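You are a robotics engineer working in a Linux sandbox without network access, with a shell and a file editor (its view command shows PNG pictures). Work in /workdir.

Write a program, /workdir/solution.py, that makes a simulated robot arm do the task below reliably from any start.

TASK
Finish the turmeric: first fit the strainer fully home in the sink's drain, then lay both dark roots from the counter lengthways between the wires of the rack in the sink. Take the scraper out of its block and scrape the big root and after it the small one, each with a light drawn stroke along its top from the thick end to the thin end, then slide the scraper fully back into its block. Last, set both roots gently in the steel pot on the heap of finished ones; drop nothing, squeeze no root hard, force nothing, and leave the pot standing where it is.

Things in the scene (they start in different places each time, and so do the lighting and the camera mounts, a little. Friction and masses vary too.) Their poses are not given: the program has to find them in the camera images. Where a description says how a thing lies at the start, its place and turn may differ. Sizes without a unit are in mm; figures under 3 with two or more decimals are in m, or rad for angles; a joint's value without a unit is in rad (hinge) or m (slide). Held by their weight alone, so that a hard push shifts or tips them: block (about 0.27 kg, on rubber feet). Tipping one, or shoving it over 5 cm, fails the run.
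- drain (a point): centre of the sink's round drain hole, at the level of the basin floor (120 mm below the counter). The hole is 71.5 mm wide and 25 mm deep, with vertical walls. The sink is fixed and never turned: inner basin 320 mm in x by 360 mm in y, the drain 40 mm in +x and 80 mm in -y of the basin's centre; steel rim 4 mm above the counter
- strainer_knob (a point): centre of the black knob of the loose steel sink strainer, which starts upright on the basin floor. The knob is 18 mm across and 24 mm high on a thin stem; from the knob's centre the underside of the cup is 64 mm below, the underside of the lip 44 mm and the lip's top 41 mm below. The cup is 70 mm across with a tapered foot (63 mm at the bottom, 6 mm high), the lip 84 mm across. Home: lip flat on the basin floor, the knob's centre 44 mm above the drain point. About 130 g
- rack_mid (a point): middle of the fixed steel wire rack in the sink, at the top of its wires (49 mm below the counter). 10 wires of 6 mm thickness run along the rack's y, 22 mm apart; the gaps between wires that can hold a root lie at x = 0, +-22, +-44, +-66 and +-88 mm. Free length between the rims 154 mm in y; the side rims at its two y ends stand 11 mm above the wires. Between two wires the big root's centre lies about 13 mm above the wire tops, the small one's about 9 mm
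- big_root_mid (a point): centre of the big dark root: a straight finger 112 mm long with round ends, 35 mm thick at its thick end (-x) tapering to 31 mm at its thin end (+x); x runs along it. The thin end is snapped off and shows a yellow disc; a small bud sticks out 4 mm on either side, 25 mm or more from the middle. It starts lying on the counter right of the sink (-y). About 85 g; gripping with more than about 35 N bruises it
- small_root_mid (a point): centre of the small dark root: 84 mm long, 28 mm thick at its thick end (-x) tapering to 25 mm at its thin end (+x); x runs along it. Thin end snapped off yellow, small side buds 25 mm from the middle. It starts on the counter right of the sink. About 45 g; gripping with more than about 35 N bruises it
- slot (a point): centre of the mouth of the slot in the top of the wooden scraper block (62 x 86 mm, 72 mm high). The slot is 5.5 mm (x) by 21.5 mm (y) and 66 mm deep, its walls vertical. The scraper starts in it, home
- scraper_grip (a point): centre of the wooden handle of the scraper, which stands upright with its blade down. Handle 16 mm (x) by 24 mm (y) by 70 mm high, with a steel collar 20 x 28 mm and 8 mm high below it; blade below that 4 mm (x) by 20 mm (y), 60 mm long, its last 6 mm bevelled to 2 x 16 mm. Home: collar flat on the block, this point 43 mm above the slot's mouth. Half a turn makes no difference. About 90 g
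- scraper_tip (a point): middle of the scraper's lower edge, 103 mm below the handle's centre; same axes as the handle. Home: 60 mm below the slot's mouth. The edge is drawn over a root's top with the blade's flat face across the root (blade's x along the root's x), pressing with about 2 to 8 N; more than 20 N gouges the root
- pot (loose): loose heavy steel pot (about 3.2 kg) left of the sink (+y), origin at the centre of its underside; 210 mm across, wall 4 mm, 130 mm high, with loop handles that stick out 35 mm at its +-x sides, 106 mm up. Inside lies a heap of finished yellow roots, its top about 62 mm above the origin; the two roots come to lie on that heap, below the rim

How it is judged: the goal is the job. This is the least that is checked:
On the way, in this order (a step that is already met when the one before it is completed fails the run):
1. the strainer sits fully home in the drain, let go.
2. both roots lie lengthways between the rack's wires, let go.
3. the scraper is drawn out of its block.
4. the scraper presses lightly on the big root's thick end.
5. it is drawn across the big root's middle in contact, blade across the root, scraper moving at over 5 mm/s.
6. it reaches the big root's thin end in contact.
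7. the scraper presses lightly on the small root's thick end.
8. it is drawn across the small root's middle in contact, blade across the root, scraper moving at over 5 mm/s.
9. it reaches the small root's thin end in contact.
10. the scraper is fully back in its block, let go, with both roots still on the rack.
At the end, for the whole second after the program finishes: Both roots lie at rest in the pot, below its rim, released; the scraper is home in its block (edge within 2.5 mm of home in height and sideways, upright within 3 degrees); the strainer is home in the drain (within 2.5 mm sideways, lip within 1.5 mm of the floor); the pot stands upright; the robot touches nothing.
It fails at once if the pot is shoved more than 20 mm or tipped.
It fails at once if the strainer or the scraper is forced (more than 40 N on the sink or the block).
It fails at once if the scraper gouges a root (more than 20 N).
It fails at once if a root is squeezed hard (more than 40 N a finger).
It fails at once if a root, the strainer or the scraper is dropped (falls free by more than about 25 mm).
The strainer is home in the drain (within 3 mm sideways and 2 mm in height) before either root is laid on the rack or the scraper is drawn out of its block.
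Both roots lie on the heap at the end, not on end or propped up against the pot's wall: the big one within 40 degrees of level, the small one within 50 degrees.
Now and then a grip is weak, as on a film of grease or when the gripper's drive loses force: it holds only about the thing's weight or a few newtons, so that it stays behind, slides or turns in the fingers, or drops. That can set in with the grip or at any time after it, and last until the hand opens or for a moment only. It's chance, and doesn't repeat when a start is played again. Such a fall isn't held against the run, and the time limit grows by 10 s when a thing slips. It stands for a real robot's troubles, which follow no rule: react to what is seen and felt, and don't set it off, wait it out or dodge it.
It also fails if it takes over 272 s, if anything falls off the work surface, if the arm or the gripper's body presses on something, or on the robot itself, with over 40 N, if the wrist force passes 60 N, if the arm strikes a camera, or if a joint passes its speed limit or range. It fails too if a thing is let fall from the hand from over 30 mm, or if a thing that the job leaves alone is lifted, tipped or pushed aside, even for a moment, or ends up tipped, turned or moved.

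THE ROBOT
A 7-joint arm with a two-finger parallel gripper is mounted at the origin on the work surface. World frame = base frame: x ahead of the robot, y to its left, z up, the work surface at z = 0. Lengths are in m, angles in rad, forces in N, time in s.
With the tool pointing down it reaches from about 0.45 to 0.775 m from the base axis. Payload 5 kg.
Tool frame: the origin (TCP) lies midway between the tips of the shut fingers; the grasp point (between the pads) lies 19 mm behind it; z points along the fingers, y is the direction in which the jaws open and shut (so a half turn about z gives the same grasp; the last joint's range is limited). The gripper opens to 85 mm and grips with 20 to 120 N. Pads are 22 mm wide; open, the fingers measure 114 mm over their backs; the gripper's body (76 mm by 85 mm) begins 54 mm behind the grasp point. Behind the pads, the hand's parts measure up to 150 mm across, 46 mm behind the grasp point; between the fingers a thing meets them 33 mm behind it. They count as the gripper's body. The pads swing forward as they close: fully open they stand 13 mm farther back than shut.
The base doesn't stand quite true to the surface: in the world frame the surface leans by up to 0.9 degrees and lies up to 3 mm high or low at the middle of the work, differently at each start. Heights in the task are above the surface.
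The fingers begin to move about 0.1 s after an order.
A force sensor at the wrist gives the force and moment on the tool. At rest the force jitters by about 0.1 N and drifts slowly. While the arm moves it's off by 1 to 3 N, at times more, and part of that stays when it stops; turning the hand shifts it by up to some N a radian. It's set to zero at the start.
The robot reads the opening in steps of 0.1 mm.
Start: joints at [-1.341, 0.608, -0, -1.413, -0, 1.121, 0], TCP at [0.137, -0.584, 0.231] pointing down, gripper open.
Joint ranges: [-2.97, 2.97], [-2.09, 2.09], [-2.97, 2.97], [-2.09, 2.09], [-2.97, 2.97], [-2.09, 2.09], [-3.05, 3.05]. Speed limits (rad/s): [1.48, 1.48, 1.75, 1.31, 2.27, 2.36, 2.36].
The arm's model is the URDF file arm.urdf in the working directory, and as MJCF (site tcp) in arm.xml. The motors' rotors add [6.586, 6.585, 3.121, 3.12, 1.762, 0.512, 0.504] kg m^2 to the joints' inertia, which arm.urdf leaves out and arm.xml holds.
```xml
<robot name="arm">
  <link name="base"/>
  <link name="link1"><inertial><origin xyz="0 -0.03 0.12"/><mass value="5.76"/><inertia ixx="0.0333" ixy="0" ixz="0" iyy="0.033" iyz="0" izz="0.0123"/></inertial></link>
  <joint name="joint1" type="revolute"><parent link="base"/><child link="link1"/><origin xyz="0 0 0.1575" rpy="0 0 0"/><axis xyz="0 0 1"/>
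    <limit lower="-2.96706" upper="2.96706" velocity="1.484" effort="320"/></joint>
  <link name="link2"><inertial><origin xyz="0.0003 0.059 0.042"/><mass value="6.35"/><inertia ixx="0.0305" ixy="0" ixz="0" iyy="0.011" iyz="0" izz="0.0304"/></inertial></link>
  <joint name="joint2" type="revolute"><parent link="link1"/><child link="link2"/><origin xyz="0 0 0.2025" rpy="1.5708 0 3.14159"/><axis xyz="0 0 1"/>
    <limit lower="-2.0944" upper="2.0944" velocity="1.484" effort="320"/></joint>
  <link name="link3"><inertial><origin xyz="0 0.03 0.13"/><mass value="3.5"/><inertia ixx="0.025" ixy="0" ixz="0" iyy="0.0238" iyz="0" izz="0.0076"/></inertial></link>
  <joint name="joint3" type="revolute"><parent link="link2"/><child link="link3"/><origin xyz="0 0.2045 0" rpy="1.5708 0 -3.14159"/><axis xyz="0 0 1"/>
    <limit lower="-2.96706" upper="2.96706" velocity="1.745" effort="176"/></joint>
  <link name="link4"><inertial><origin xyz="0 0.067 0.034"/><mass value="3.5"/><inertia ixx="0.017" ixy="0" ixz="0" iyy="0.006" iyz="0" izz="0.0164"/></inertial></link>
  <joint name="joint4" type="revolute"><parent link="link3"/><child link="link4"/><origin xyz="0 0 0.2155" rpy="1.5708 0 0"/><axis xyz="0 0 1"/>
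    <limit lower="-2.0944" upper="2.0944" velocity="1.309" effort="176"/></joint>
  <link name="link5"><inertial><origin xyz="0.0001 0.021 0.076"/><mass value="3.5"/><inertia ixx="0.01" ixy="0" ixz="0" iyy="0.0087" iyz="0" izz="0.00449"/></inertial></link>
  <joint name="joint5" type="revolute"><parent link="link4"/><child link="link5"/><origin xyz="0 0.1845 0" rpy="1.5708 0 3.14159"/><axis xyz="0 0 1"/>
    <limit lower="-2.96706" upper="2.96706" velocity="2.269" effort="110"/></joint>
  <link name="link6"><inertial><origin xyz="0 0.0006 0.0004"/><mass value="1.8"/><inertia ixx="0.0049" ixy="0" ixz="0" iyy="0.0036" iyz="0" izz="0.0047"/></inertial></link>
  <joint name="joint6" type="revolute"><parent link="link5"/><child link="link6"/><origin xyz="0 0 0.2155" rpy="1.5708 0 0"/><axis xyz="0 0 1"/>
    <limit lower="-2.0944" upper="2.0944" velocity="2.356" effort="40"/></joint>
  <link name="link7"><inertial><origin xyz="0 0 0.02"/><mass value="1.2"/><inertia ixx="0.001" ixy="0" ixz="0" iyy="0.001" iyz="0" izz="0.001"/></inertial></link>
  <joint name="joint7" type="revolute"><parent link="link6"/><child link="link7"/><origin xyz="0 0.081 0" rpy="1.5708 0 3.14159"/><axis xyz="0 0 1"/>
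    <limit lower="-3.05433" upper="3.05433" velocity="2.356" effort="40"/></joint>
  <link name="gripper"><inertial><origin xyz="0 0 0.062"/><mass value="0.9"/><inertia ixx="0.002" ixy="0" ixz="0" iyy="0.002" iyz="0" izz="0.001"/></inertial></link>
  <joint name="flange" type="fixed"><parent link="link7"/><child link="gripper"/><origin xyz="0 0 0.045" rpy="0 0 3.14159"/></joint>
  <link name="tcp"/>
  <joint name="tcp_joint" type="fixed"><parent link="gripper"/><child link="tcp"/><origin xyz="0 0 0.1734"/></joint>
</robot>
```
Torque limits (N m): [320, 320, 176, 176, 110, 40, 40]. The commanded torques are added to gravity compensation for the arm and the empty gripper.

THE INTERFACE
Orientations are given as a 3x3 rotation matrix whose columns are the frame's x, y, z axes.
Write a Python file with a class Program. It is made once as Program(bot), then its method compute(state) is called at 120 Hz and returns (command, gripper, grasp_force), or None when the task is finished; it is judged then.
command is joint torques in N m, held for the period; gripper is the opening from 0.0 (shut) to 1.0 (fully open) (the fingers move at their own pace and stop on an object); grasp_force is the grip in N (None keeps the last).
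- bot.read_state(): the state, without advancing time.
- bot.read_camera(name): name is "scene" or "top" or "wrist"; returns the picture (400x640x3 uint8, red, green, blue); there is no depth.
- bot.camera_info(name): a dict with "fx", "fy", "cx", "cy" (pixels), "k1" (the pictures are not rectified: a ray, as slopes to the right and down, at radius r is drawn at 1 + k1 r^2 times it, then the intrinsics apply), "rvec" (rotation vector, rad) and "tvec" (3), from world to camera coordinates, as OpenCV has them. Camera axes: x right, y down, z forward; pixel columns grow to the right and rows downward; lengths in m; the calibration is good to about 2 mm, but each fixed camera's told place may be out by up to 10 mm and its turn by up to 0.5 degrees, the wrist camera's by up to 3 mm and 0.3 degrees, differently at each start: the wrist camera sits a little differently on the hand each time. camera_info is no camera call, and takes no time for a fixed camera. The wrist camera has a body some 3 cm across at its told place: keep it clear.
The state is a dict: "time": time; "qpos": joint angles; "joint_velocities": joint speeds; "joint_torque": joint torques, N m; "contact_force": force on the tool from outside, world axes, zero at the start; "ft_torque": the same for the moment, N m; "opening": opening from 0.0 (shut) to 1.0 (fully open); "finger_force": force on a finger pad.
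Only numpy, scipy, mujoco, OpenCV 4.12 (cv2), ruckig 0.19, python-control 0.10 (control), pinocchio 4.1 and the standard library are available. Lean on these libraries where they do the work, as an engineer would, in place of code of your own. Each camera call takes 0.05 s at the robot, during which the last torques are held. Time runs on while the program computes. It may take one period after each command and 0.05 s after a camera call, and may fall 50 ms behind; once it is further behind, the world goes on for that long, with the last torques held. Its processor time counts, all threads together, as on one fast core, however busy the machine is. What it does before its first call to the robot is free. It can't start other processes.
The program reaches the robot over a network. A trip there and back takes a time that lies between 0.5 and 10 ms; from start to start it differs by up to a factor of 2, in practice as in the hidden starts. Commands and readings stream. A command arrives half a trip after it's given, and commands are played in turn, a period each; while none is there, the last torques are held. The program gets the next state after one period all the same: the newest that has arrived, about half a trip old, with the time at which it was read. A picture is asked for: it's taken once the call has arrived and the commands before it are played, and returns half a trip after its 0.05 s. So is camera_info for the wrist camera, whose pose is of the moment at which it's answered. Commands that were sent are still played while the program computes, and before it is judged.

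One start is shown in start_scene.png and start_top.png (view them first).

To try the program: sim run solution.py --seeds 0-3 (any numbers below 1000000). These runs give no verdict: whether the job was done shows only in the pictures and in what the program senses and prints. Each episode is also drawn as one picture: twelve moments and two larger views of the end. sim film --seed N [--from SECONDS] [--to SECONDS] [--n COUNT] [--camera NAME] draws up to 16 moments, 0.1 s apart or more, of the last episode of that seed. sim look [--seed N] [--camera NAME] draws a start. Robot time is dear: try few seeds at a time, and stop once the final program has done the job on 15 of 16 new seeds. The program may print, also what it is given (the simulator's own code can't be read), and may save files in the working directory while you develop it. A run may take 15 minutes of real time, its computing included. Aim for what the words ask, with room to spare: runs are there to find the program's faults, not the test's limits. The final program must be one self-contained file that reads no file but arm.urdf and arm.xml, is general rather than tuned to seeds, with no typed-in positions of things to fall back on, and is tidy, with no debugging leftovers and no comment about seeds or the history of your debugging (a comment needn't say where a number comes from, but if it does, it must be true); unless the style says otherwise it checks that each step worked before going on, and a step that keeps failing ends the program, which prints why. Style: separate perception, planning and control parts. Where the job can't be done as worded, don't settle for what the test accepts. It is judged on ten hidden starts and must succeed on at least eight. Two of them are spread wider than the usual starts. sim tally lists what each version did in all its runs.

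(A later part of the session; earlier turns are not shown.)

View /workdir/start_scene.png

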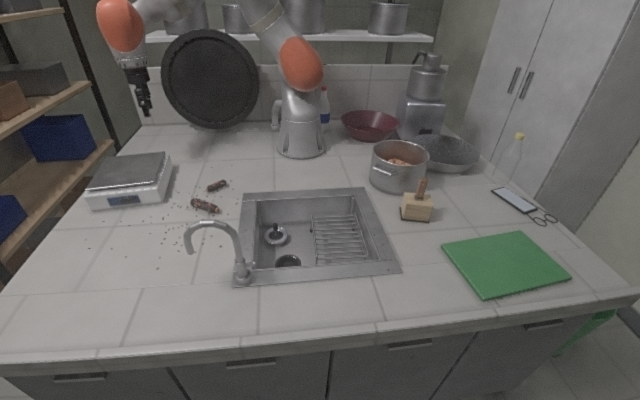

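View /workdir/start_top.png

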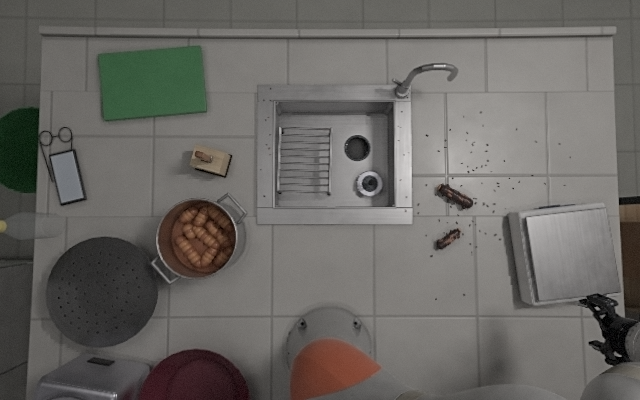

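```bash
cd /workdir; dev/py - <<'E'
from ed import *
sub(0,'LIP_RADIUS =','FLANGE_HEIGHT = 0.0012\nLIP_RADIUS =')
sub(0,'''class StepFailed(Exception):
    """A step did not work; it may be tried again."""
''','''class StepFailed(Exception):
    """A step did not work; it may be tried again."""


class JobFailed(Exception):
    """A step keeps failing, or cannot be mended."""
''')
block(0,'    def distance(self, points):','BIG_ROOT =','''    def spine(self, count=7):
        return np.linspace(self.thick_end, self.thin_end, count)


''')
sub(1,'''    @cached_property
    def clear(self):''','''    @cached_property
    def dull(self):
        """1 on a dark root, 0 on the yellow inside of the pot."""
        dull = np.clip((0.035 - self.yellow) / 0.02, 0, 1)
        speck = cv2.getStructuringElement(cv2.MORPH_ELLIPSE, (11, 11))
        return cv2.morphologyEx(dull, cv2.MORPH_CLOSE, speck)

    @cached_property
    def wood(self):
        """1 on the block and the scraper's handle, 0 on the counter and dark roots."""
        return self.warm * np.clip((self.yellow - 0.01) / 0.02, 0, 1)

    @cached_property
    def clear(self):''')
block(1,'@dataclass\nclass Blob','def spot_pot','''def find_patch(views, channel, centre, reach, size, ruled_out=None):
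    """Best place and direction, in a level square, for a coloured oblong of a given size.

    ruled_out(view, points) marks lines of sight that belong to other things.
    Returns a score of at most 1, the centre and the long axis.
    """
    step, rim = 0.003, 0.014
    grid = level_grid(centre, reach, reach, step)
    total = count = 0
    for view in views:
        seen = view.at("clear", grid)
        own = 1 if ruled_out is None else ~ruled_out(view, grid)
        total, count = total + view.at(channel, grid) * seen * own, count + seen
    mask = np.float32(total / np.maximum(count, 1))
    span = step * np.ceil((np.hypot(*size) / 2 + rim) / step)
    offsets = level_grid(np.zeros(3), span, span, step)
    found = []
    for yaw in np.linspace(0, np.pi, 18, endpoint=False):
        outside = (np.abs(offsets @ turn(yaw * UP))[..., :2] - np.divide(size, 2)).max(axis=-1)
        body, border = outside < 0, (outside > 0.005) & (outside < rim)
        score = cv2.filter2D(mask, -1, body / body.sum() - 0.7 * border / border.sum(),
                             borderType=cv2.BORDER_CONSTANT)
        best = np.unravel_index(score.argmax(), score.shape)
        found.append((score[best], grid[best], direction(yaw)))
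    return max(found, key=lambda patch: patch[0])


def sighted_through_pot(view, points, pot, margin):
    rays = points - view.camera.p
    at_rim = view.camera.p + rays * (pot[2] - view.camera.p[2]) / rays[..., 2:]
    return np.linalg.norm(at_rim - pot, axis=-1) < POT_INNER_RADIUS + margin


def sighted_on_roots(view, points, roots):
    mask = np.zeros(view.image.shape[:2], np.uint8)
    for root in roots:
        cv2.fillConvexPoly(mask, cv2.convexHull(np.int32(root_outline(view, root, 0.002).uv)), 1)
    return sample(mask, view.project(points)) > 0


''')
block(1,'def spot_block','# ---- Roots','''def spot_block(views, around, reach, pot):
    """Rough pose of the slot: the patch of wood of the block's size outside the pot."""
    score, centre, axis = find_patch(
        views, "wood", around, reach, 2 * BLOCK_HALF[1::-1],
        lambda view, points: sighted_through_pot(view, points, pot, 0.015))
    if score < 0.5:
        raise StepFailed("the scraper's block is not to be seen")
    return Pose(centre, turn((heading(axis) + np.pi / 2) * UP))


''')
sub(1,'def root_outline(view, root, swell=0.0):','def root_outline(view, root, swell=0.0, channel="warm"):')
sub(1,'''    return outline(view, "warm", np.vstack(points), np.vstack(outward))''','''    visible = np.ones(2 * len(arc) + 2 * len(along), bool)
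    visible[len(arc):2 * len(arc)] = np.abs(arc[:, 0]) < 0.3   # the snapped end is not round
    return outline(view, channel, np.vstack(points), np.vstack(outward), visible)''')
block(1,'def spot_root(','# ---- Pot, block','''def spot_root(views, root, around, reach, others, pot, channel="warm"):
    """Score and rough pose of a root lying at the level of a point near it."""
    def ruled_out(view, points):
        if channel == "dull":
            elsewhere = ~sighted_through_pot(view, points, pot, -0.004)
        else:
            elsewhere = sighted_through_pot(view, points, pot, 0.015)
            elsewhere |= cv2.blur(view.at("wood", points), (7, 7)) > 0.7
        return elsewhere | sighted_on_roots(view, points, others)

    size = (root.length - 0.006, 2 * root.radius)
    score, centre, axis = find_patch(views, channel, around, reach, size, ruled_out)
    return score, root.at(centre, axis)


def disc_colour(views, root, sign):
    """How yellow one end of a root is."""
    side = unit(np.cross(UP, root.axis))
    points = np.array([[root.centre + sign * (root.length / 2 + a) * root.axis + b * side
                        for b in np.linspace(-0.006, 0.006, 7)]
                       for a in np.linspace(-0.004, 0.004, 9)])
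    return np.mean([view.at("yellow", points).mean(axis=1).max() for view in views])


def fit_root(views, root, channel="warm"):
    """Pose of a root from two views above it; the yellow disc tells the thin end."""
    def fit(start, reaches):
        def model(x):
            # The skin is knobbly, so its size is left loose and depth comes from parallax.
            shape = Root(root.name, root.length + x[5], root.thick_radius + x[6],
                         root.thin_radius + x[7], x[:3], direction(x[3], x[4]))
            return [root_outline(view, shape, channel=channel) for view in views]

        x, quality = fit_outlines(
            model, np.r_[start.centre, heading(start.axis), np.arcsin(start.axis[2]), 0, 0, 0],
            [0.02] * 3 + [0.3] * 2 + [0.001] * 3, reaches, tolerance=2.5)
        return root.at(x[:3], direction(x[3], x[4])), quality

    found, _ = fit(root, (16, 10, 5))
    if disc_colour(views, found, -1) > disc_colour(views, found, 1):
        found = found.at(found.centre, -found.axis)
    found, quality = fit(found, (4, 3))
    if quality < 0.5:
        raise StepFailed(f"the {root.name} was not recognised")
    return found


def slipped(x, pivot):
    """A slide (x, z) between the pads and a turn about a point there, in the tool frame."""
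    swing = turn(x[2] * EY)
    return Pose(pivot - swing @ pivot + (x[0], 0, x[1]), swing)


def fit_held_root(view, held, channel):
    """Pose in the tool frame of the root in the fingers, or None if it is not there."""
    def posed(x):
        return held.moved(slipped(x, held.centre))

    def model(x):
        return [root_outline(view, posed(x).moved(view.tool), channel=channel)]

    def likeness(x):
        line, = model(x)
        uv = np.stack([line.uv - 6 * line.normal, line.uv + 6 * line.normal])
        inside, outside = sample(getattr(view, channel), uv)
        seen = sample(view.clear, uv).min(axis=0)
        return (inside - outside) @ seen / (seen.sum() + 8) - np.abs(x) @ (4, 4, 0.15)

    start = max(product((-0.012, -0.006, 0, 0.006, 0.012), (0, 0.006), np.linspace(-0.9, 0.9, 13)),
                key=likeness)
    x, quality = fit_outlines(model, start, [0.002, 0.002, 0.04], (7, 4), tolerance=3)
    return posed(x) if quality > 0.3 else None


''')
block(1,'def fit_block','    def model(x):\n        block','''def fit_block(views, rough):
    """Pose of the slot's mouth, from the silhouette of the block."""
''')
sub(1,'''fit_outlines(model, np.r_[rough, yaw], [0.02, 0.02, 0.01, 0.3], (14, 7, 3, 2))''','''fit_outlines(model, np.r_[rough.p, heading(rough.R[:, 0]), 0],
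                              [0.02, 0.02, 0.01, 0.3, 0.0005], (14, 7, 3, 2))''')
sub(1,'block, BLOCK_HALF) for','block, BLOCK_HALF + (x[4], x[4], 0)) for')
sub(1,'''    return Pose(x[:3], turn(x[3] * UP))
''','''    return Pose(x[:3], turn(x[3] * UP))


class HeldScraper:
    """Follows the scraper's pose in the tool frame by the bearings of its handle's two ends."""
    CORNERS = np.array(list(product((0,), (-1, 1), (-1, 1)))) * (HANDLE_HALF - 0.001)

    def __init__(self, view, pose):
        self.first = self.pose = pose
        self.eye = view.tool.local(view.camera.p)
        seen = self._seen_bearings(view)
        if seen is None:
            raise StepFailed("the scraper's handle is not between the fingers")
        self.offset = seen - self._bearings(pose)

    def _bearings(self, pose):
        rays = pose.apply(self.CORNERS) - self.eye
        bearings = np.arctan2(-rays[:, 0], rays[:, 2])
        return np.array([bearings.min(), bearings.max()])

    def _seen_bearings(self, view):
        bearings = np.arange(0.0, 0.85, 0.001)
        to_pads = GRASP_POINT - self.eye
        rays = np.c_[-np.sin(bearings), 0 * bearings, np.cos(bearings)]
        arc = self.eye * (1, 0, 1) + np.linalg.norm(to_pads) * rays
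        strip = view.tool.apply([arc + y * EY for y in np.linspace(-0.004, 0.004, 5)])
        red = gaussian_filter1d(view.at("red", strip), 2, axis=1)
        wood = np.median(red, axis=0) > 0.045
        # Deep shadow has no colour; it goes with the wood that encloses it.
        gap = ~wood & (np.median(view.at("shade", strip), axis=0) > np.log(90))
        middle = np.searchsorted(bearings, np.arctan2(-to_pads[0], to_pads[2] + 0.012))
        run = np.cumsum(gap)
        handle = bearings[wood & (run == run[middle])]
        return handle[[0, -1]] if len(handle) > 80 else None

    def update(self, view):
        """Returns whether the handle is still between the fingers."""
        seen = self._seen_bearings(view)
        if seen is None:
            return False

        def residuals(x):
            error = self._bearings(slipped(x, GRASP_POINT) @ self.first) + self.offset - seen
            return np.r_[error / 0.001, x / (0.002, 0.015, 0.2)]

        x = least_squares(residuals, np.zeros(3), x_scale=(0.001, 0.001, 0.02)).x
        self.pose = slipped(x, GRASP_POINT) @ self.first
        return True

    @property
    def edge(self):
        return self.pose.apply(-HANDLE_TO_EDGE * UP)

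    @property
    def slip(self):
        """How far the edge has moved in the hand since the scraper was gripped."""
        return np.linalg.norm(self.edge - self.first.apply(-HANDLE_TO_EDGE * UP))
''')
sub(0,'FULL_OPENING = 0.085\n','FULL_OPENING = 0.085\nGRASP_POINT = np.array([0.0, 0.0, -0.019])   # in the tool frame\n')
sub(2,'YIELDING = 1 / 600 ','YIELDING = 1 / 700 ')
sub(2,"        self.force_zero = np.zeros(3)\n","        self.raw_calm_force = np.zeros(3)\n        self.force_zero = np.zeros(3)\n")
sub(2,'''    @property
    def grip_lost''','''    @property
    def calm_force(self):
        """The force, smoothed enough to be fed back in hard contact."""
        return self.raw_calm_force - self.force_zero

    @property
    def grip_lost''')
sub(2,'''- self.raw_force)

''','''- self.raw_force)
        self.raw_calm_force += 0.14 * (state["contact_force"] - self.raw_calm_force)

''')
sub(2,"        acceleration = (speed - self.q_speed) / DT + self.integral\n","""        acceleration = self.integral.copy()
        if not self.velocity.any():   # while feeling, this term would pass force noise on
            acceleration += (speed - self.q_speed) / DT
""")
sub(2,"force = self.force * (1, 1, 0)","force = self.calm_force * (1, 1, 0)")
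sub(2,'''            push = self.force[2]
            rate = (force - push) * YIELDING + speed * np.clip(1.5 - push, 0, 1)
            stalled = stalled + DT if push > 0.75 * force else 0.0''','''            push = self.calm_force[2]
            free = np.clip(1.5 - max(push, self.force[2]), 0, 1)
            rate = (force - push) * YIELDING + speed * free
            stalled = max(0.0, stalled + (DT if push > 0.7 * force else -DT))''')
sub(2,"if stalled > 0.25 or self.target.p[2] <= lowest:","if stalled > 0.25 or self.target.p[2] <= lowest or self.grip_lost:")
sub(2,"self.glide((self.force[2] - force)","self.glide((self.calm_force[2] - force)")
sub(2,"excess = self.force[2] - force","excess = self.calm_force[2] - force")
sub(2,"contact.append(self.force[2] > 1.5)","contact.append(self.calm_force[2] > 1.5)")
sub(2,"np.clip(1.5 - abs(excess) / 2, 0.4, 1)","np.clip(1.5 - abs(excess) / 2, 0.6, 1)")
block(2,'class GripLost','def path_between','')
sub(2,'raise GripLost(','raise StepFailed(')
sub(4,'except StepFailed','except JobFailed')
E
cat > src/3_plan.py <<'E'
# ======================================================================================
# Planning
# ======================================================================================

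ROOT_GRIP, STRAINER_GRIP, SCRAPER_GRIP = 24.0, 40.0, 60.0   # N
STROKE_FORCE, STROKE_SPEED = 4.8, 0.02
LOOKING_OPENING = 0.06
WRIST_POINTS = np.vstack([0.05 * RING[::8] - 0.175 * UP, 0.08 * RING[::8] - 0.25 * UP])


def level_distance(points, centre):
    return np.linalg.norm((points - centre)[..., :2], axis=-1)


class Scene:
    """What is known of the things' places."""

    def __init__(self):
        self.drain = None
        self.strainer = None   # pose of the top of the lip
        self.rack = None
        self.pot = None        # centre of the rim
        self.slot = None
        self.scraper_home = True
        self.roots = {}

    @property
    def basin(self):
        """Centre of the basin at the level of the counter."""
        return self.drain - DRAIN_IN_BASIN

    def other_roots(self, name):
        return [root for root in self.roots.values() if root.name != name]

    def heights(self, points, margin, without=None):
        """Top of whatever stands within a level margin of each point, but for one root."""
        x, y, _ = (points - self.basin).T
        counter = self.basin[2]
        from_pot = level_distance(points, self.pot) - POT_INNER_RADIUS
        from_slot = level_distance(points, self.slot.p)
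        things = [
            ((abs(x) > BASIN_HALF[0] - margin) | (abs(y) > BASIN_HALF[1] - margin),
             counter + SINK_RIM),
            # The tap stands behind the basin, on the drain's side.
            ((x > BASIN_HALF[0] + 0.005 - margin) & (y < margin - 0.13), counter + 0.22),
            ((from_pot > -margin) & (from_pot < 0.045 + margin), self.pot[2]),
            (from_slot < 0.053 + margin, self.slot.p[2]),
            ((from_slot < 0.025 + margin) & self.scraper_home,
             self.slot.p[2] + HANDLE_OVER_SLOT + HANDLE_HALF[2])]
        if self.rack is not None:
            across, along, _ = np.abs(self.rack.local(points)).T
            wide = across < WIRE_COUNT * WIRE_PITCH / 2 - 0.007 + margin
            things += [
                (wide & (along < RACK_HALF_LENGTH + margin), self.rack.p[2]),
                (wide & (abs(along - RACK_HALF_LENGTH) < WIRE_RADIUS + margin),
                 self.rack.p[2] + RACK_RIM),
                (level_distance(points, self.strainer.p) < KNOB_WIDTH / 2 + margin,
                 self.strainer.p[2] + KNOB_OVER_LIP + KNOB_HEIGHT / 2)]
        for root in self.other_roots(without):
            things += [(level_distance(points, point) < root.radius + margin,
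                        point[2] + root.radius) for point in root.spine()]
        return np.max([np.where(near, top, self.drain[2]) for near, top in things], axis=0)

    def crowding(self, points, without=None):
        """A cost for coming down on these points: 0 with room to spare, over 10 in collision."""
        return sum(cost * np.any(self.heights(points, margin, without) > points[:, 2])
                   for margin, cost in ((0.0, 10), (0.003, 3), (0.007, 1), (0.012, 0.4)))

    def gaps(self):
        offsets = (np.arange(WIRE_COUNT - 1) - (WIRE_COUNT - 2) / 2) * WIRE_PITCH
        return self.rack.apply(offsets[:, None] * EX)

    @staticmethod
    def seat_height(root):
        """Height of a root's centre above the wire tops when it lies between two."""
        return np.sqrt((root.radius + WIRE_RADIUS) ** 2 - (WIRE_PITCH / 2) ** 2) - WIRE_RADIUS

    def is_racked(self, root):
        x, y, z = self.rack.local(root.centre)
        return (np.abs(self.rack.local(self.gaps())[:, 0] - x).min() < 0.005
                and abs(y) + root.length / 2 < RACK_HALF_LENGTH
                and abs(z - self.seat_height(root)) < 0.007
                and abs(root.axis @ self.rack.R[:, 0]) < 0.1 and abs(root.axis[2]) < 0.15)

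    def in_pot(self, point):
        return level_distance(point, self.pot) < POT_INNER_RADIUS

    def root_channel(self, point):
        """The picture channel in which a root stands out against what lies below a point."""
        return "dull" if self.in_pot(point) else "warm"


class Hand:
    """Takes the hand about the scene, clear of what stands in it."""

    def __init__(self, arm, cameras, scene):
        self.arm, self.cameras, self.scene = arm, cameras, scene

    def points(self, opening):
        """Points on the outside of the gripper, the wrist and the camera, in the tool frame."""
        camera = self.cameras.mount.p + 0.02 * np.array(list(product((-1, 1), repeat=3)))
        corners = np.unique(np.vstack(hand_parts(opening)), axis=0)
        return np.vstack([corners, np.unique(corners * (0, 1, 1), axis=0), camera, WRIST_POINTS])

    def turning(self, pose):
        """How far the last joint has to turn to reach a pose."""
        return abs(wrap(heading(pose.p) - heading(pose.R[:, 0])) - self.arm.q[6])

    def cheapest(self, options):
        """The pose that costs least among the (cost, pose) pairs that the arm can reach."""
        for cost, pose in sorted(options, key=lambda option: option[0]):
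            if cost < 14 and all(self.arm.model.solve(pose.shifted(z * UP)) is not None
                                 for z in (0, 0.05)):
                return pose
        raise StepFailed("the hand has no room or reach there")

    def travel(self, goal, load=(), headroom=0.025, without=None):
        """Rise as far as needed, cross over and come down; load is points in the tool frame."""
        arm = self.arm
        body = np.vstack([self.points(max(arm.opening, arm.finger_order)), *load])
        path = path_between(arm.target, goal)
        swept = np.vstack([path(s).at_height(0).apply(body) for s in np.linspace(0, 1, 20)])
        tops = np.maximum(self.scene.heights(swept, 0.03, without), self.scene.basin[2])
        cruise = np.max(tops - swept[:, 2]) + headroom
        if arm.target.p[2] < cruise - 0.003:
            yield from arm.move(arm.target.at_height(cruise))
        if goal.p[2] < cruise - 0.003:
            yield from arm.move(goal.at_height(cruise))
        yield from arm.move(goal)

    def look(self, point, yaw, height, side=0.0):
        """Wrist picture of a point from above, with the fingertips a given height over it."""
        place = point + turn(yaw * UP) @ (-0.06, side, height)
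        radius = np.hypot(*place[:2])
        place[:2] *= np.clip(radius, 0.445, 0.75) / radius
        yaw = heading(place) + np.clip(wrap(yaw - heading(place)), -2.9, 2.9)
        yield from self.travel(Pose(place, pointing_down(yaw)))
        return (yield from self.cameras.wrist())

    def look_twice(self, point, yaw, height):
        """Two pictures from either side of a point, the nearer first."""
        self.arm.finger_order = LOOKING_OPENING
        across = 0.05 * direction(yaw + np.pi / 2)
        inner = min(np.hypot(*(point - 0.06 * direction(yaw) + s * across)[:2]) for s in (-1, 1))
        point = point + np.clip(0.445 - inner, 0, 0.05) * direction(heading(point))
        side = np.copysign(0.05, (self.arm.target.p - point) @ across)
        first = yield from self.look(point, yaw, height, side)
        return [first, (yield from self.look(point, yaw, height, -side))]

    def yaw_along(self, point, axis):
        """Of the two ways to line the hand up with an axis, the easier one."""
        def cost(yaw):
            strain = max(0, abs(wrap(yaw - heading(point))) - 2.0)
            return self.turning(Pose(point, pointing_down(yaw))) + 10 * strain

        return min(heading(axis), heading(-axis), key=cost)


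class Job:
    """The steps of the task, each checked and tried again if it did not work."""

    def __init__(self, bot, arm):
        self.arm = arm
        self.cameras = Cameras(bot, arm)
        self.scene = Scene()
        self.hand = Hand(arm, self.cameras, self.scene)
        self.carried = None    # name of the root in the fingers
        self.astray = set()    # names of roots that left the fingers unseen
        self.scraper = None    # the HeldScraper while it is in the fingers
        self.unscraped = [BIG_ROOT.name, SMALL_ROOT.name]

    def run(self):
        yield from self.persist("finding the things", self.survey)
        yield from self.persist("measuring the sink", self.measure_sink)
        yield from self.persist("seating the strainer", self.seat_strainer)
        yield from self.persist("measuring the rack", self.measure_rack)
        yield from self.persist("laying the roots on the rack", self.rack_roots, tries=6)
        yield from self.persist("scraping the roots", self.scrape_roots, tries=5)
        yield from self.persist("measuring the pot", self.measure_pot)
        yield from self.persist("setting the roots in the pot", self.pot_roots, tries=6)
        print("Done: the strainer and the scraper are home and both scraped roots are in the pot.")

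    def persist(self, title, step, tries=4):
        for _ in range(tries):
            try:
                yield from self.free_hand()
                return (yield from step())
            except StepFailed as failure:
                reason = f"{title}: {failure}"
                print(f"Setback in {reason}.")
        raise JobFailed(f"{tries} tries failed at {reason}")

    def free_hand(self):
        """After a setback, put down whatever the hand still holds."""
        arm = self.arm
        if self.carried:
            root = self.scene.roots[self.carried]
            self.scene.roots[root.name] = root.at(arm.target.p, root.axis)
            self.astray.add(root.name)
            self.carried = None
        if arm.grip_lost:
            arm.held_width = None
        if arm.held_width and self.scraper:
            yield from self.stow_scraper()
        elif arm.held_width:
            yield from arm.tare()
            yield from arm.touch(arm.target.p[2] - self.scene.drain[2], 0.012, threshold=1.5)
            yield from arm.release(0.012)
        self.scraper = None

    # ---- Measuring ----

    def survey(self):
        """Rough places of everything, from the top camera."""
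        scene = self.scene
        top = yield from self.cameras.fixed("top")
        scene.drain = spot_drain(top)
        scene.pot = spot_pot(top, scene.basin)
        left = scene.basin + (-0.06, BASIN_HALF[1] + 0.27, 2 * BLOCK_HALF[2])
        scene.slot = spot_block([top], left, 0.32, scene.pot)
        yield from self.arm.steady()
        scene.roots = {}
        for root in (BIG_ROOT, SMALL_ROOT):
            right = scene.basin + (-0.08, -BASIN_HALF[1] - 0.2, root.radius)
            score, found = spot_root([top], root, right, 0.32, scene.roots.values(), scene.pot)
            if score < 0.4:
                raise StepFailed(f"the {root.name} is not to be seen on the counter")
            scene.roots[root.name] = found

    def measure_sink(self):
        """Measure the drain and the strainer, and the wrist camera's mount along with them."""
        arm, cameras, scene = self.arm, self.cameras, self.scene
        arm.finger_order = FULL_OPENING
        floor = scene.drain - DRAIN_IN_BASIN[0] * EX
        views = []
        for quarter, height in ((-1, 0.24), (-1, 0.15), (0, 0.17), (1, 0.15)):
            back = 0.03 * EX * (quarter == 0)
            views.append((yield from self.hand.look(floor - back, quarter * np.pi / 2, height)))
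        flange, scene.strainer, mount = calibrate_on_sink(views, cameras.mount, scene.drain)
        drain = flange.p - FLANGE_HEIGHT * UP
        # What the top camera got wrong about the drain, it got wrong about the rest too.
        error = (drain - scene.drain) * (1, 1, 0)
        scene.drain, scene.pot, scene.slot = drain, scene.pot + error, scene.slot.shifted(error)
        scene.roots = {r.name: r.at(r.centre + error, r.axis) for r in scene.roots.values()}

        # Downward views cannot tell how high the camera sits on the hand; a touch can.
        arm.finger_order = 0.0
        top = scene.strainer.p[2] + KNOB_OVER_LIP + KNOB_HEIGHT / 2
        yield from self.hand.travel(self.knob_grasp().at_height(top + 0.008))
        yield from arm.tare()
        if not (yield from arm.touch(0.016, 0.006)):
            raise StepFailed("the strainer's knob was not felt where it was seen")
        rise = (arm.pose.p[2] - top) * UP
        cameras.mount = mount.shifted(-rise)
        scene.drain, scene.strainer = scene.drain + rise, scene.strainer.shifted(rise)
        yield from arm.move(arm.target.shifted(0.005 * UP))

    def measure_rack(self):
        middle = self.scene.basin + (0, BASIN_HALF[1] / 2, -RACK_DEPTH)
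        views = yield from self.hand.look_twice(middle, np.pi / 2, 0.11)
        self.scene.rack = locate_rack(views, self.scene.basin)

    def measure_pot(self):
        self.arm.finger_order = FULL_OPENING
        view = yield from self.hand.look(self.scene.pot, heading(self.scene.pot), 0.08)
        self.scene.pot = fit_pot(view, self.scene.pot)

    # ---- Strainer ----

    def knob_grasp(self):
        """Grasp on the knob that keeps clear of the basin's walls, there and over the drain."""
        scene = self.scene
        tips = scene.strainer.apply(KNOB_OVER_LIP * UP) - 0.017 * UP
        home = scene.drain + (LIP_THICKNESS + KNOB_OVER_LIP - 0.017) * UP
        body = self.hand.points(0.04)
        poses = [Pose(tips, pointing_down(yaw)) for yaw in np.arange(8) * np.pi / 4]
        return self.hand.cheapest(
            (scene.crowding(np.vstack([pose.apply(body), Pose(home, pose.R).apply(body)]))
             + 0.1 * self.hand.turning(pose), pose) for pose in poses)

    def strainer_is_home(self):
        """Look where the strainer stands."""
        scene = self.scene
        self.strainer_seen = False
        views = yield from self.hand.look_twice(scene.strainer.p, np.pi / 2, 0.15)
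        scene.strainer = locate_strainer(views, scene.drain)
        self.strainer_seen = True
        error = scene.strainer.p - scene.drain - LIP_THICKNESS * UP
        return np.abs(error).max() < 0.002 and scene.strainer.R[2, 2] > np.cos(0.1)

    def held_strainer(self, expected):
        """Centre of the lip in the tool frame; fails if it has moved in the fingers."""
        view = yield from self.cameras.wrist()
        lip = view.tool.local(fit_strainer([view], view.tool.apply(expected)).p)
        if np.linalg.norm(lip - expected) > 0.004:
            raise StepFailed("it slid in the fingers")
        return lip

    def seat_strainer(self):
        arm, scene = self.arm, self.scene
        if not self.strainer_seen and (yield from self.strainer_is_home()):
            return
        grasp = self.knob_grasp()
        yield from arm.spread(0.04)
        if level_distance(arm.target.p, grasp.p) > 0.003:
            yield from self.hand.travel(grasp.shifted(0.035 * UP))
        yield from arm.move(grasp, speed=0.05)
        self.strainer_seen = False
        yield from arm.grip(KNOB_WIDTH, STRAINER_GRIP)
        lip = grasp.local(scene.strainer.p)
        seated = scene.drain + LIP_THICKNESS * UP
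        lift = max(seated[2] + CUP_DEPTH, scene.strainer.p[2]) + 0.008 - scene.strainer.p[2]
        yield from arm.move(arm.target.shifted(lift * UP), speed=0.05)
        lip = yield from self.held_strainer(lip)
        home = Pose(seated - grasp.R @ lip, grasp.R)
        yield from arm.move(home.at_height(arm.target.p[2]), speed=0.15, acceleration=0.5)
        scene.strainer = Pose(seated, np.eye(3))
        yield from self.held_strainer(lip)
        yield from arm.tare()
        yield from arm.slide_down(home.p[2] - 0.005, force=6, speed=0.01)
        yield from arm.release(0.016)
        if not (yield from self.strainer_is_home()):
            raise StepFailed("it did not go fully home")

    # ---- Roots ----

    def fit_root_in(self, views, name, reach=0.1):
        scene = self.scene
        root = scene.roots[name]
        channel = scene.root_channel(root.centre)
        others = [other for other in scene.other_roots(name) if other.name not in self.astray]
        score, rough = spot_root(views, root, root.centre, reach, others, scene.pot, channel)
        self.astray.add(name)
        if score < 0.4:
            raise StepFailed(f"the {name} is not where it was expected")
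        scene.roots[name] = fit_root(views, rough, channel)
        self.astray.remove(name)
        return scene.roots[name]

    def search_root(self, name):
        """Find a root that fell, on whichever level it came to rest."""
        scene = self.scene
        root, others = scene.roots[name], scene.other_roots(name)
        last = np.r_[root.centre[:2], scene.basin[2]]
        scene.roots[name] = root.at(last, root.axis)
        levels = [(scene.basin[2] + z + root.radius, "warm")
                  for z in (0, -RACK_DEPTH, -(RACK_DEPTH + BASIN_DEPTH) / 2, -BASIN_DEPTH)]
        levels.append((scene.pot[2] - POT_HEIGHT + HEAP_HEIGHT + 0.01, "dull"))
        for place in (last, scene.basin, scene.basin - (0.08, 0.35, 0),
                      scene.basin + (0, 0.35, 0), scene.pot - POT_HEIGHT * UP):
            views = yield from self.hand.look_twice(place, heading(place) + 1.0, 0.19)
            found = []
            for z, channel in levels:
                around = np.r_[place[:2], z]
                found.append(spot_root(views, root, around, 0.27, others, scene.pot, channel))
                yield from self.arm.steady()
            score, rough = max(found, key=lambda spot: spot[0])
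            if score > 0.6:
                scene.roots[name] = rough
                return
        raise JobFailed(f"the {name} fell and is nowhere to be seen")

    def measure_root(self, name):
        if name in self.astray:
            yield from self.search_root(name)
        root = self.scene.roots[name]
        yaw = self.hand.yaw_along(root.centre, root.axis)
        height = max(0.09, self.scene.basin[2] + 0.03 - root.centre[2])
        views = yield from self.hand.look_twice(root.centre, yaw, height)
        return self.fit_root_in(views, name)

    def root_grasp(self, root, opening):
        """Grasp across a root's balance point: from straight above if there is room."""
        body = self.hand.points(opening)
        slope = np.arcsin(root.axis[2]) if abs(root.axis[2]) > 0.17 else 0.0
        options = []
        for roll, pitch in sorted(product((0, -0.25, 0.25, -0.5, 0.5), (0, -0.3, 0.3)),
                                  key=np.linalg.norm):
            for sign, shift in product((1, -1), (0, -0.01, 0.01)):
                axes = (pointing_down(heading(sign * root.axis))
                        @ turn(sign * slope * EY) @ turn(roll * EX) @ turn(pitch * EY))
                depth = root.radius - 0.0045 - 0.008 * (abs(roll) + abs(pitch))
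                pose = Pose(root.centre + (shift - 0.002) * root.axis + depth * axes[:, 2], axes)
                points = pose.apply(body)
                points[:, 2] = np.maximum(points[:, 2], root.centre[2] + 0.002)
                cost = 3 * (abs(roll) + abs(pitch)) + 60 * abs(shift)
                cost += 0.1 * self.hand.turning(pose) + self.scene.crowding(points, root.name)
                options.append((cost, pose))
                if cost < 0.35 and self.arm.model.solve(pose.shifted(0.05 * UP)) is not None:
                    return pose
                yield
        return self.hand.cheapest(options)

    def held_root(self, expected):
        """The root's pose in the tool frame, as the wrist camera sees it."""
        view = yield from self.cameras.wrist()
        held = fit_held_root(view, expected, self.scene.root_channel(view.tool.p))
        if held is None:
            raise StepFailed(f"the {expected.name} is not in the fingers as it should be")
        return held

    def pick_root(self, root):
        """Lift a root a little and see that it came along; returns its pose in the tool frame."""
        arm = self.arm
        opening = 2 * root.radius + 0.016
        grasp = yield from self.root_grasp(root, opening)
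        arm.finger_order = opening
        yield from self.hand.travel(grasp.shifted(-0.022 * grasp.R[:, 2]))
        yield from arm.tare()
        if (yield from arm.touch(0.022, 0.025, threshold=3, way=grasp.R[:, 2])):
            yield from arm.move(arm.target.shifted(-0.003 * grasp.R[:, 2]))
            if arm.target.local(root.centre)[2] > -0.002:
                raise StepFailed(f"the fingers met something beside the {root.name}")
        yield from arm.grip(2 * root.radius, ROOT_GRIP)
        held = root.moved(arm.target.inverse())
        held = held.at(held.centre * (1, 0, 1), unit(held.axis * (1, 0, 1)))
        before = yield from self.held_root(held)
        yield from arm.move(arm.target.shifted(0.018 * UP), speed=0.06)
        after = yield from self.held_root(held)
        if np.abs(after.spine(2) - before.spine(2)).max() > 0.008:
            raise StepFailed(f"the {root.name} slid in the fingers")
        self.carried = root.name
        return held

    def lay_root(self, held, seat, doubt):
        """Set the held root down by feel, level, its centre on seat give or take doubt in height.

        The seat's axes are those of an upright hand lined up with the root.
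        """
        arm = self.arm

        def tool_over(root, height):
            pitch = np.arctan(root.axis[2] / root.axis[0])
            axes = seat.R @ turn(np.clip(pitch, -0.5, 0.5) * (abs(pitch) > 0.15) * EY)
            return Pose(seat.p + height * UP - axes @ root.centre, axes)

        underside = held.spine(3) + held.radius * UP
        yield from self.hand.travel(tool_over(held, doubt + 0.03), [underside], 0.035, held.name)
        seen = yield from self.held_root(held)
        if np.abs(seen.spine(2) - held.spine(2)).max() > 0.008:
            print(f"The {held.name} has shifted in the fingers; allowing for that.")
            held, doubt = seen, doubt + 0.008
        droop = seat.p[2] - held.moved(tool_over(held, 0)).spine(2)[:, 2].min()
        yield from arm.move(tool_over(held, doubt + droop), speed=0.08)
        yield from arm.tare()
        yield from arm.slide_down(tool_over(held, -doubt - 0.005).p[2], force=2.5, speed=0.01)
        arm.check_grip()
        yield from arm.release(0.012)
        self.scene.roots[held.name] = held.moved(arm.target)
        self.carried = None

    def rack_seat(self, root):
        """A gap between wires that is well clear of the basin's walls and of the other root."""
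        scene = self.scene
        wanted = scene.basin[0] + (0.04 if root.name == BIG_ROOT.name else -0.04)
        other, = scene.other_roots(root.name)

        def cost(gap):
            spine = root.at(gap, scene.rack.R[:, 1]).spine()
            room = level_distance(spine[:, None], other.spine()).min()
            return abs(gap[0] - wanted) + 10 * max(0, 0.06 - room)

        return Pose(min(scene.gaps(), key=cost) + scene.seat_height(root) * UP,
                    pointing_down(heading(scene.rack.R[:, 1])))

    def check_rack(self, names):
        """Measure the roots that should lie on the rack and see that they do."""
        scene = self.scene
        middle = np.mean([scene.roots[name].centre for name in names], axis=0)
        views = yield from self.hand.look_twice(middle, np.pi / 2, 0.08)
        for root in [self.fit_root_in(views, name, 0.08) for name in names]:
            if not scene.is_racked(root):
                raise StepFailed(f"the {root.name} does not lie between two wires")

    def rack_roots(self):
        scene = self.scene

        def racked(name):
            return name not in self.astray and scene.is_racked(scene.roots[name])

        for name in sorted(scene.roots, key=lambda name: name not in self.astray):
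            if racked(name):
                continue
            root = yield from self.measure_root(name)
            if not racked(name):
                held = yield from self.pick_root(root)
                yield from self.lay_root(held, self.rack_seat(root), doubt=0.007)
            yield from self.check_rack([n for n in scene.roots if n == name or racked(n)])

    def heap_seat(self, root):
        """A place on the heap, beside its middle, clear of the wall and of the other root."""
        scene = self.scene
        middle = scene.pot + (HEAP_HEIGHT - POT_HEIGHT + root.radius - 0.006) * UP
        flanks = [root.at(side * root.radius * EY, EX).spine() for side in (-1, 1)]
        ends = root.length / 2 * np.array([EX, -EX])
        body = np.vstack([self.hand.points(2 * root.radius + 0.012) + 0.01 * UP, *flanks, ends])
        options = []
        for swing, side in product(np.arange(-3, 4) * np.pi / 6,
                                   (-0.036, -0.028, -0.02, -0.01, 0, 0.01, 0.02, 0.028, 0.036)):
            axes = pointing_down(heading(scene.pot) + swing)
            for along in (0, -0.02, 0.02):
                pose = Pose(middle + axes @ (along, side, 0), axes)
                cost = 30 * abs(abs(side) - 0.026) + 30 * abs(along) + 0.1 * abs(swing)
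                options.append((cost + scene.crowding(pose.apply(body), root.name), pose))
            yield
        return self.hand.cheapest(options)

    def pot_roots(self):
        scene = self.scene

        def inside(name):
            return name not in self.astray and scene.in_pot(scene.roots[name].centre)

        def potted(name):
            return inside(name) and abs(scene.roots[name].axis[2]) < np.sin(np.radians(33))

        for name in sorted(scene.roots, key=lambda name: name not in self.astray):
            if potted(name):
                continue
            root = yield from self.measure_root(name)
            if not potted(name):
                seat = yield from self.heap_seat(root)
                held = yield from self.pick_root(root)
                yield from self.lay_root(held, seat, doubt=0.018)
            views = yield from self.hand.look_twice(scene.pot, heading(self.arm.target.R[:, 0]), 0.05)
            for other in filter(inside, scene.roots):
                self.fit_root_in(views, other)
        for name in scene.roots:
            if not potted(name):
                raise StepFailed(f"the {name} does not lie flat on the heap")

    # ---- Scraper ----

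    def watch_scraper(self):
        """Update the scraper's pose in the hand."""
        self.arm.check_grip()
        if not self.scraper.update((yield from self.cameras.wrist())):
            raise StepFailed("the scraper's handle is not to be seen between the fingers")

    def check_scraper(self):
        yield from self.watch_scraper()
        if self.scraper.slip > 0.004:
            raise StepFailed(f"the scraper slid {self.scraper.slip * 1e3:.0f} mm in the fingers")

    def measure_block(self):
        scene = self.scene
        yaw = self.hand.yaw_along(scene.slot.p, scene.slot.R[:, 1])
        views = yield from self.hand.look_twice(scene.slot.p, yaw, 0.11)
        scene.slot = fit_block(views, spot_block(views, scene.slot.p, 0.1, scene.pot))
        return views

    def draw_scraper(self):
        arm, scene = self.arm, self.scene
        yield from self.measure_block()
        home = scene.slot.shifted(HANDLE_OVER_SLOT * UP)
        yaw = self.hand.yaw_along(home.p, home.R[:, 1])
        grasp = Pose(home.p - 0.012 * UP, pointing_down(yaw))
        arm.finger_order = 0.04
        yield from arm.move(grasp.shifted(0.07 * UP))
        yield from arm.move(grasp, speed=0.08)
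        yield from arm.tare()
        yield from arm.grip(2 * HANDLE_HALF[0], SCRAPER_GRIP)
        self.scraper = HeldScraper((yield from self.cameras.wrist()), grasp.inverse() @ home)
        scene.scraper_home = False
        for distance in (0.012, 0.056):
            yield from arm.slide_up(distance, 0.035)
            yield from self.check_scraper()

    def carry_scraper(self, goal):
        # The headroom allows for the length of handle that could slide through the fingers.
        yield from self.hand.travel(goal, [self.scraper.edge], headroom=0.04)

    def stroke(self, root):
        """One light stroke along a root's top, from the thick end to the thin end."""
        arm = self.arm
        way = unit(root.axis * (1, 1, 0))
        axes = pointing_down(self.hand.yaw_along(root.centre, np.cross(UP, way)))
        start = Pose(root.thick_end + root.thick_radius * UP - axes @ self.scraper.edge, axes)
        yield from self.carry_scraper(start.shifted(0.04 * UP))
        yield from self.check_scraper()
        yield from arm.tare()
        if (yield from arm.touch(0.033, 0.03)):
            raise StepFailed(f"the scraper met something above the {root.name}")
        yield from arm.tare()
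        contact = 0.0
        if (yield from arm.touch(0.014, 0.006, threshold=1.5)):
            length = np.linalg.norm(root.thin_end - root.thick_end) + 0.001
            contact = yield from arm.draw(way, length, STROKE_FORCE, STROKE_SPEED)
        yield from arm.move(arm.target.shifted(0.02 * UP))
        yield from self.check_scraper()
        if contact < 0.95:
            raise StepFailed(f"the scraper lost touch with the {root.name}")

    def stow_scraper(self):
        """Slide the scraper home, feeling along the slot if the edge lands on the block."""
        arm, slot = self.arm, self.scene.slot

        def home(offset):
            held = self.scraper.pose.inverse()
            poses = [Pose(slot.apply((*offset, HANDLE_OVER_SLOT)), slot.R @ turn(a * UP)) @ held
                     for a in (0, np.pi)]
            return self.hand.cheapest((self.hand.turning(pose), pose) for pose in poses)

        def edge():
            return slot.local(arm.target.apply(self.scraper.edge))

        blade = HANDLE_TO_EDGE - HANDLE_OVER_SLOT
        yield from self.watch_scraper()
        for offset in ((0, 0), (0, 0.004), (0, -0.004), (0.002, 0), (-0.002, 0),
                       (0, 0.008), (0, -0.008)):
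            if np.hypot(*edge()[:2]) > 0.02:
                yield from self.carry_scraper(home(offset).shifted((blade + 0.04) * UP))
                yield from self.watch_scraper()
            if edge()[2] > -0.002:
                yield from arm.move(arm.target.shifted(max(0, 0.008 - edge()[2]) * UP))
                yield from arm.move(home(offset).shifted((blade + 0.008) * UP), speed=0.06)
            yield from arm.tare()
            yield from arm.slide_down(home(offset).p[2] - 0.008, force=4, speed=0.012)
            yield from self.watch_scraper()
            if edge()[2] < 0.008 - blade:
                yield from arm.release(0.02)
                self.scraper, self.scene.scraper_home = None, True
                return
            yield from arm.slide_up(max(0.008 - edge()[2], 0.004), 0.03)
        raise StepFailed("the scraper does not go into its slot")

    def scrape_roots(self):
        scene = self.scene
        if not scene.scraper_home:
            scene.scraper_home = True
            if not scraper_is_home((yield from self.measure_block()), scene.slot):
                raise JobFailed("the scraper fell out of the hand")
        if self.unscraped:
            yield from self.draw_scraper()
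            while self.unscraped:
                yield from self.stroke(scene.roots[self.unscraped[0]])
                del self.unscraped[0]
            yield from self.stow_scraper()
        if not scraper_is_home((yield from self.measure_block()), scene.slot):
            raise StepFailed("the scraper is not fully home")
E
dev/py - <<'E'
from ed import *
sub(3,"        self.carried = None    #","        self.strainer_seen = True   # false from gripping it until it has been seen again\n        self.carried = None    #")
block(1,'def spot_strainer','def calibrate_on','''def spot_strainer(view, drain, height=CUP_DEPTH):
    middle = drain - DRAIN_IN_BASIN * (1, 1, 0) + (height + LIP_THICKNESS) * UP
    return find_rings(view, middle, 0.18, STRAINER_RINGS, 0.002)


def locate_strainer(views, drain):
    """Pose of the lip of the strainer, which may stand in the drain or on the floor."""
    try:
        lip = fit_strainer(views, spot_strainer(views[0], drain, 0.0))
    except StepFailed:
        lip = fit_strainer(views, spot_strainer(views[0], drain))
    # A slight lean is within the noise of the fit.
    return Pose(lip.p, np.eye(3)) if lip.R[2, 2] > np.cos(0.1) else lip


''')
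sub(1,'class HeldScraper:','''def scraper_rise(views, slot):
    """How far above home the scraper stands in its slot, or None if it is not there."""
    def model(x):
        handle = slot.shifted(x + HANDLE_OVER_SLOT * UP)
        return [box_outline(view, "handle", handle, HANDLE_HALF - 0.0005) for view in views]

    x, quality = fit_outlines(model, np.zeros(3), [0.001, 0.001, 0.01], (10, 5, 3), tolerance=2)
    return x[2] if quality > 0.5 else None


def scraper_is_home(views, slot):
    rise = scraper_rise(views, slot)
    return rise is not None and rise < 0.003


class HeldScraper:''')
sub(1,'''    @cached_property
    def clear(self):''','''    @cached_property
    def handle(self):
        """1 on the scraper's handle, which is redder than the block."""
        return self.wood * np.clip((self.red - 0.045) / 0.025, 0, 1)

    @cached_property
    def clear(self):''')
E
cat >> dev/harness.py <<'E'
def _fmt(r):
    if isinstance(r,Root):return '%s c%s a%s'%(r.name[:3],r.centre,r.axis.round(2))
    if isinstance(r,Pose):return 'P%s yaw%.3f z%s'%(r.p,heading(r.R[:,0]),r.R[:2,2].round(3))
    if isinstance(r,tuple):return ' '.join(map(_fmt,r))
    if isinstance(r,(float,np.floating)):return '%.4f'%r
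    return str(r)
_Q=[0];_X=[]
_fo=fit_outlines
def fit_outlines(*a,**k):
    r=_fo(*a,**k);_Q[0]=r[1];return r
def _note(*a):_X.append('[%.1f v%d] '%(_T[0],len(_VIEWS)-1)+' '.join(map(str,a)))
_p0=print
def print(*a):_p0(*a);_note('>>>',*a)
def _w(n):
    f=globals()[n]
    def g(*a,**k):
        _Q[0]=0;r=f(*a,**k);_note(n,_fmt(r),'q%.2f'%_Q[0]);return r
    globals()[n]=g
for _n in 'calibrate_on_sink fit_strainer locate_rack spot_root fit_root disc_colour fit_held_root fit_pot fit_block scraper_rise'.split():_w(_n)
_u=HeldScraper.update
def _upd(s,v):
    r=_u(s,v);_note('scraper',r,s.pose.p,'edge',s.edge,'slip %.4f'%s.slip);return r
HeldScraper.update=_upd
def _wg(c,n):
    f=getattr(c,n)
    def g(s,*a,**k):
        i=len(_LOG);p=s.target.p;r=yield from f(s,*a,**k);F=np.array(_LOG[i:]+[_LOG[-1]])
        _note(n,_fmt(r),'moved',(s.target.p-p),'Fz %.1f..%.1f Fxy %.1f ff %.1f open %.4f'%(F[len(F)//5:,9].min(),F[:,9].max(),abs(F[:,7:9]).max(),F[:,11].max(),s.opening));return r
    setattr(c,n,g)
for _n in 'touch slide_down slide_up draw grip'.split():_wg(Arm,_n)
_s=Program.save
def _save(s):_s(s);open('dev/data/%s.txt'%s.id,'w').write('\n'.join(_X)+'\n')
Program.save=_save
E
cat > dev/t3.py <<'E'
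from lib import *
import lib
L,V=load(25065)
_fo=fit_outlines
def fo(m,*a,**k):
    x,q=_fo(m,*a,**k);mark(m(x));print('   q',round(q,2),end=' ');return x,q
lib.fit_outlines=fo
top=V[0]
for i in range(1,7):
    t=View(cv2.imread('pics/look_%d.png'%i)[...,::-1].copy(),top.lens,top.camera);t0=time.time()
    d=spot_drain(t);b=d-DRAIN_IN_BASIN;pot=spot_pot(t,b);s=spot_block([t],b+(-.06,.45,.072),.32,pot)
    sb,B=spot_root([t],BIG_ROOT,b+(-.08,-.38,.016),.32,[],pot);ss,S=spot_root([t],SMALL_ROOT,b+(-.08,-.38,.016),.32,[B],pot);s2,_=spot_root([t],BIG_ROOT,b+(-.08,-.38,.016),.32,[B],pot)
    print(t.project(np.array([d,pot,s.p,B.centre,S.centre])).round().tolist(),sb,s2,ss,time.time()-t0)
pot=np.array([.2772,.3287,.135])
for ii,R,c,ch in [((12,13),BIG_ROOT,(.53,-.35,.016),'warm'),((19,20),SMALL_ROOT,(.33,-.38,.016),'warm'),((24,25),SMALL_ROOT,(.52,.08,-.04),'warm'),((44,45),SMALL_ROOT,(.52,.08,-.04),'warm'),((24,25),BIG_ROOT,(.61,.08,-.04),'warm'),((42,43),BIG_ROOT,(.27,.33,.075),'dull'),((47,48),BIG_ROOT,(.27,.33,.075),'dull'),((47,48),SMALL_ROOT,(.27,.33,.075),'dull')]:
    vs=[V[i] for i in ii];sc,r0=spot_root(vs,R,np.array(c),.08,[r] if ch=='dull' and R is SMALL_ROOT else [],pot,ch);r=fit_root(vs,r0,ch);print(sc,r.centre,r.axis,disc_colour(vs,r,1),disc_colour(vs,r,-1))
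for i,R,s,ch in [(14,BIG_ROOT,-1,'warm'),(15,BIG_ROOT,-1,'warm'),(16,BIG_ROOT,-1,'warm'),(41,BIG_ROOT,-1,'dull'),(21,SMALL_ROOT,1,'warm'),(22,SMALL_ROOT,1,'warm'),(23,SMALL_ROOT,1,'warm'),(46,SMALL_ROOT,1,'dull')]:
    t0=time.time();r=fit_held_root(V[i],R.at(-(R.radius-.005)*UP,s*EX),ch);print(i,r and (r.centre,r.axis),time.time()-t0)
vs=V[26:28];s=fit_block(vs,spot_block(vs,np.array([.56,.37,.07]),.1,pot));print(s.p,scraper_rise(vs,s))
h=HeldScraper(V[29],V[29].tool.inverse()@s.shifted(.043*UP));print(h.offset)
for i in (30,31,33,34,35,36,37):print(i,h.update(V[i]),h.edge,h.slip)
print(locate_strainer(V[8:10],np.array([.6113,-.0898,-.1223])).p)
for i in (5,6,7):print(V[i].tool.local(fit_strainer([V[i]],V[i].tool.apply([0,0,.025])).p))
sheet([V[i] for i in (12,19,25,42,47,48,41,46,26)],crop=(50,360,160,560),z=1.6)
E
dev/py dev/t3.py
```

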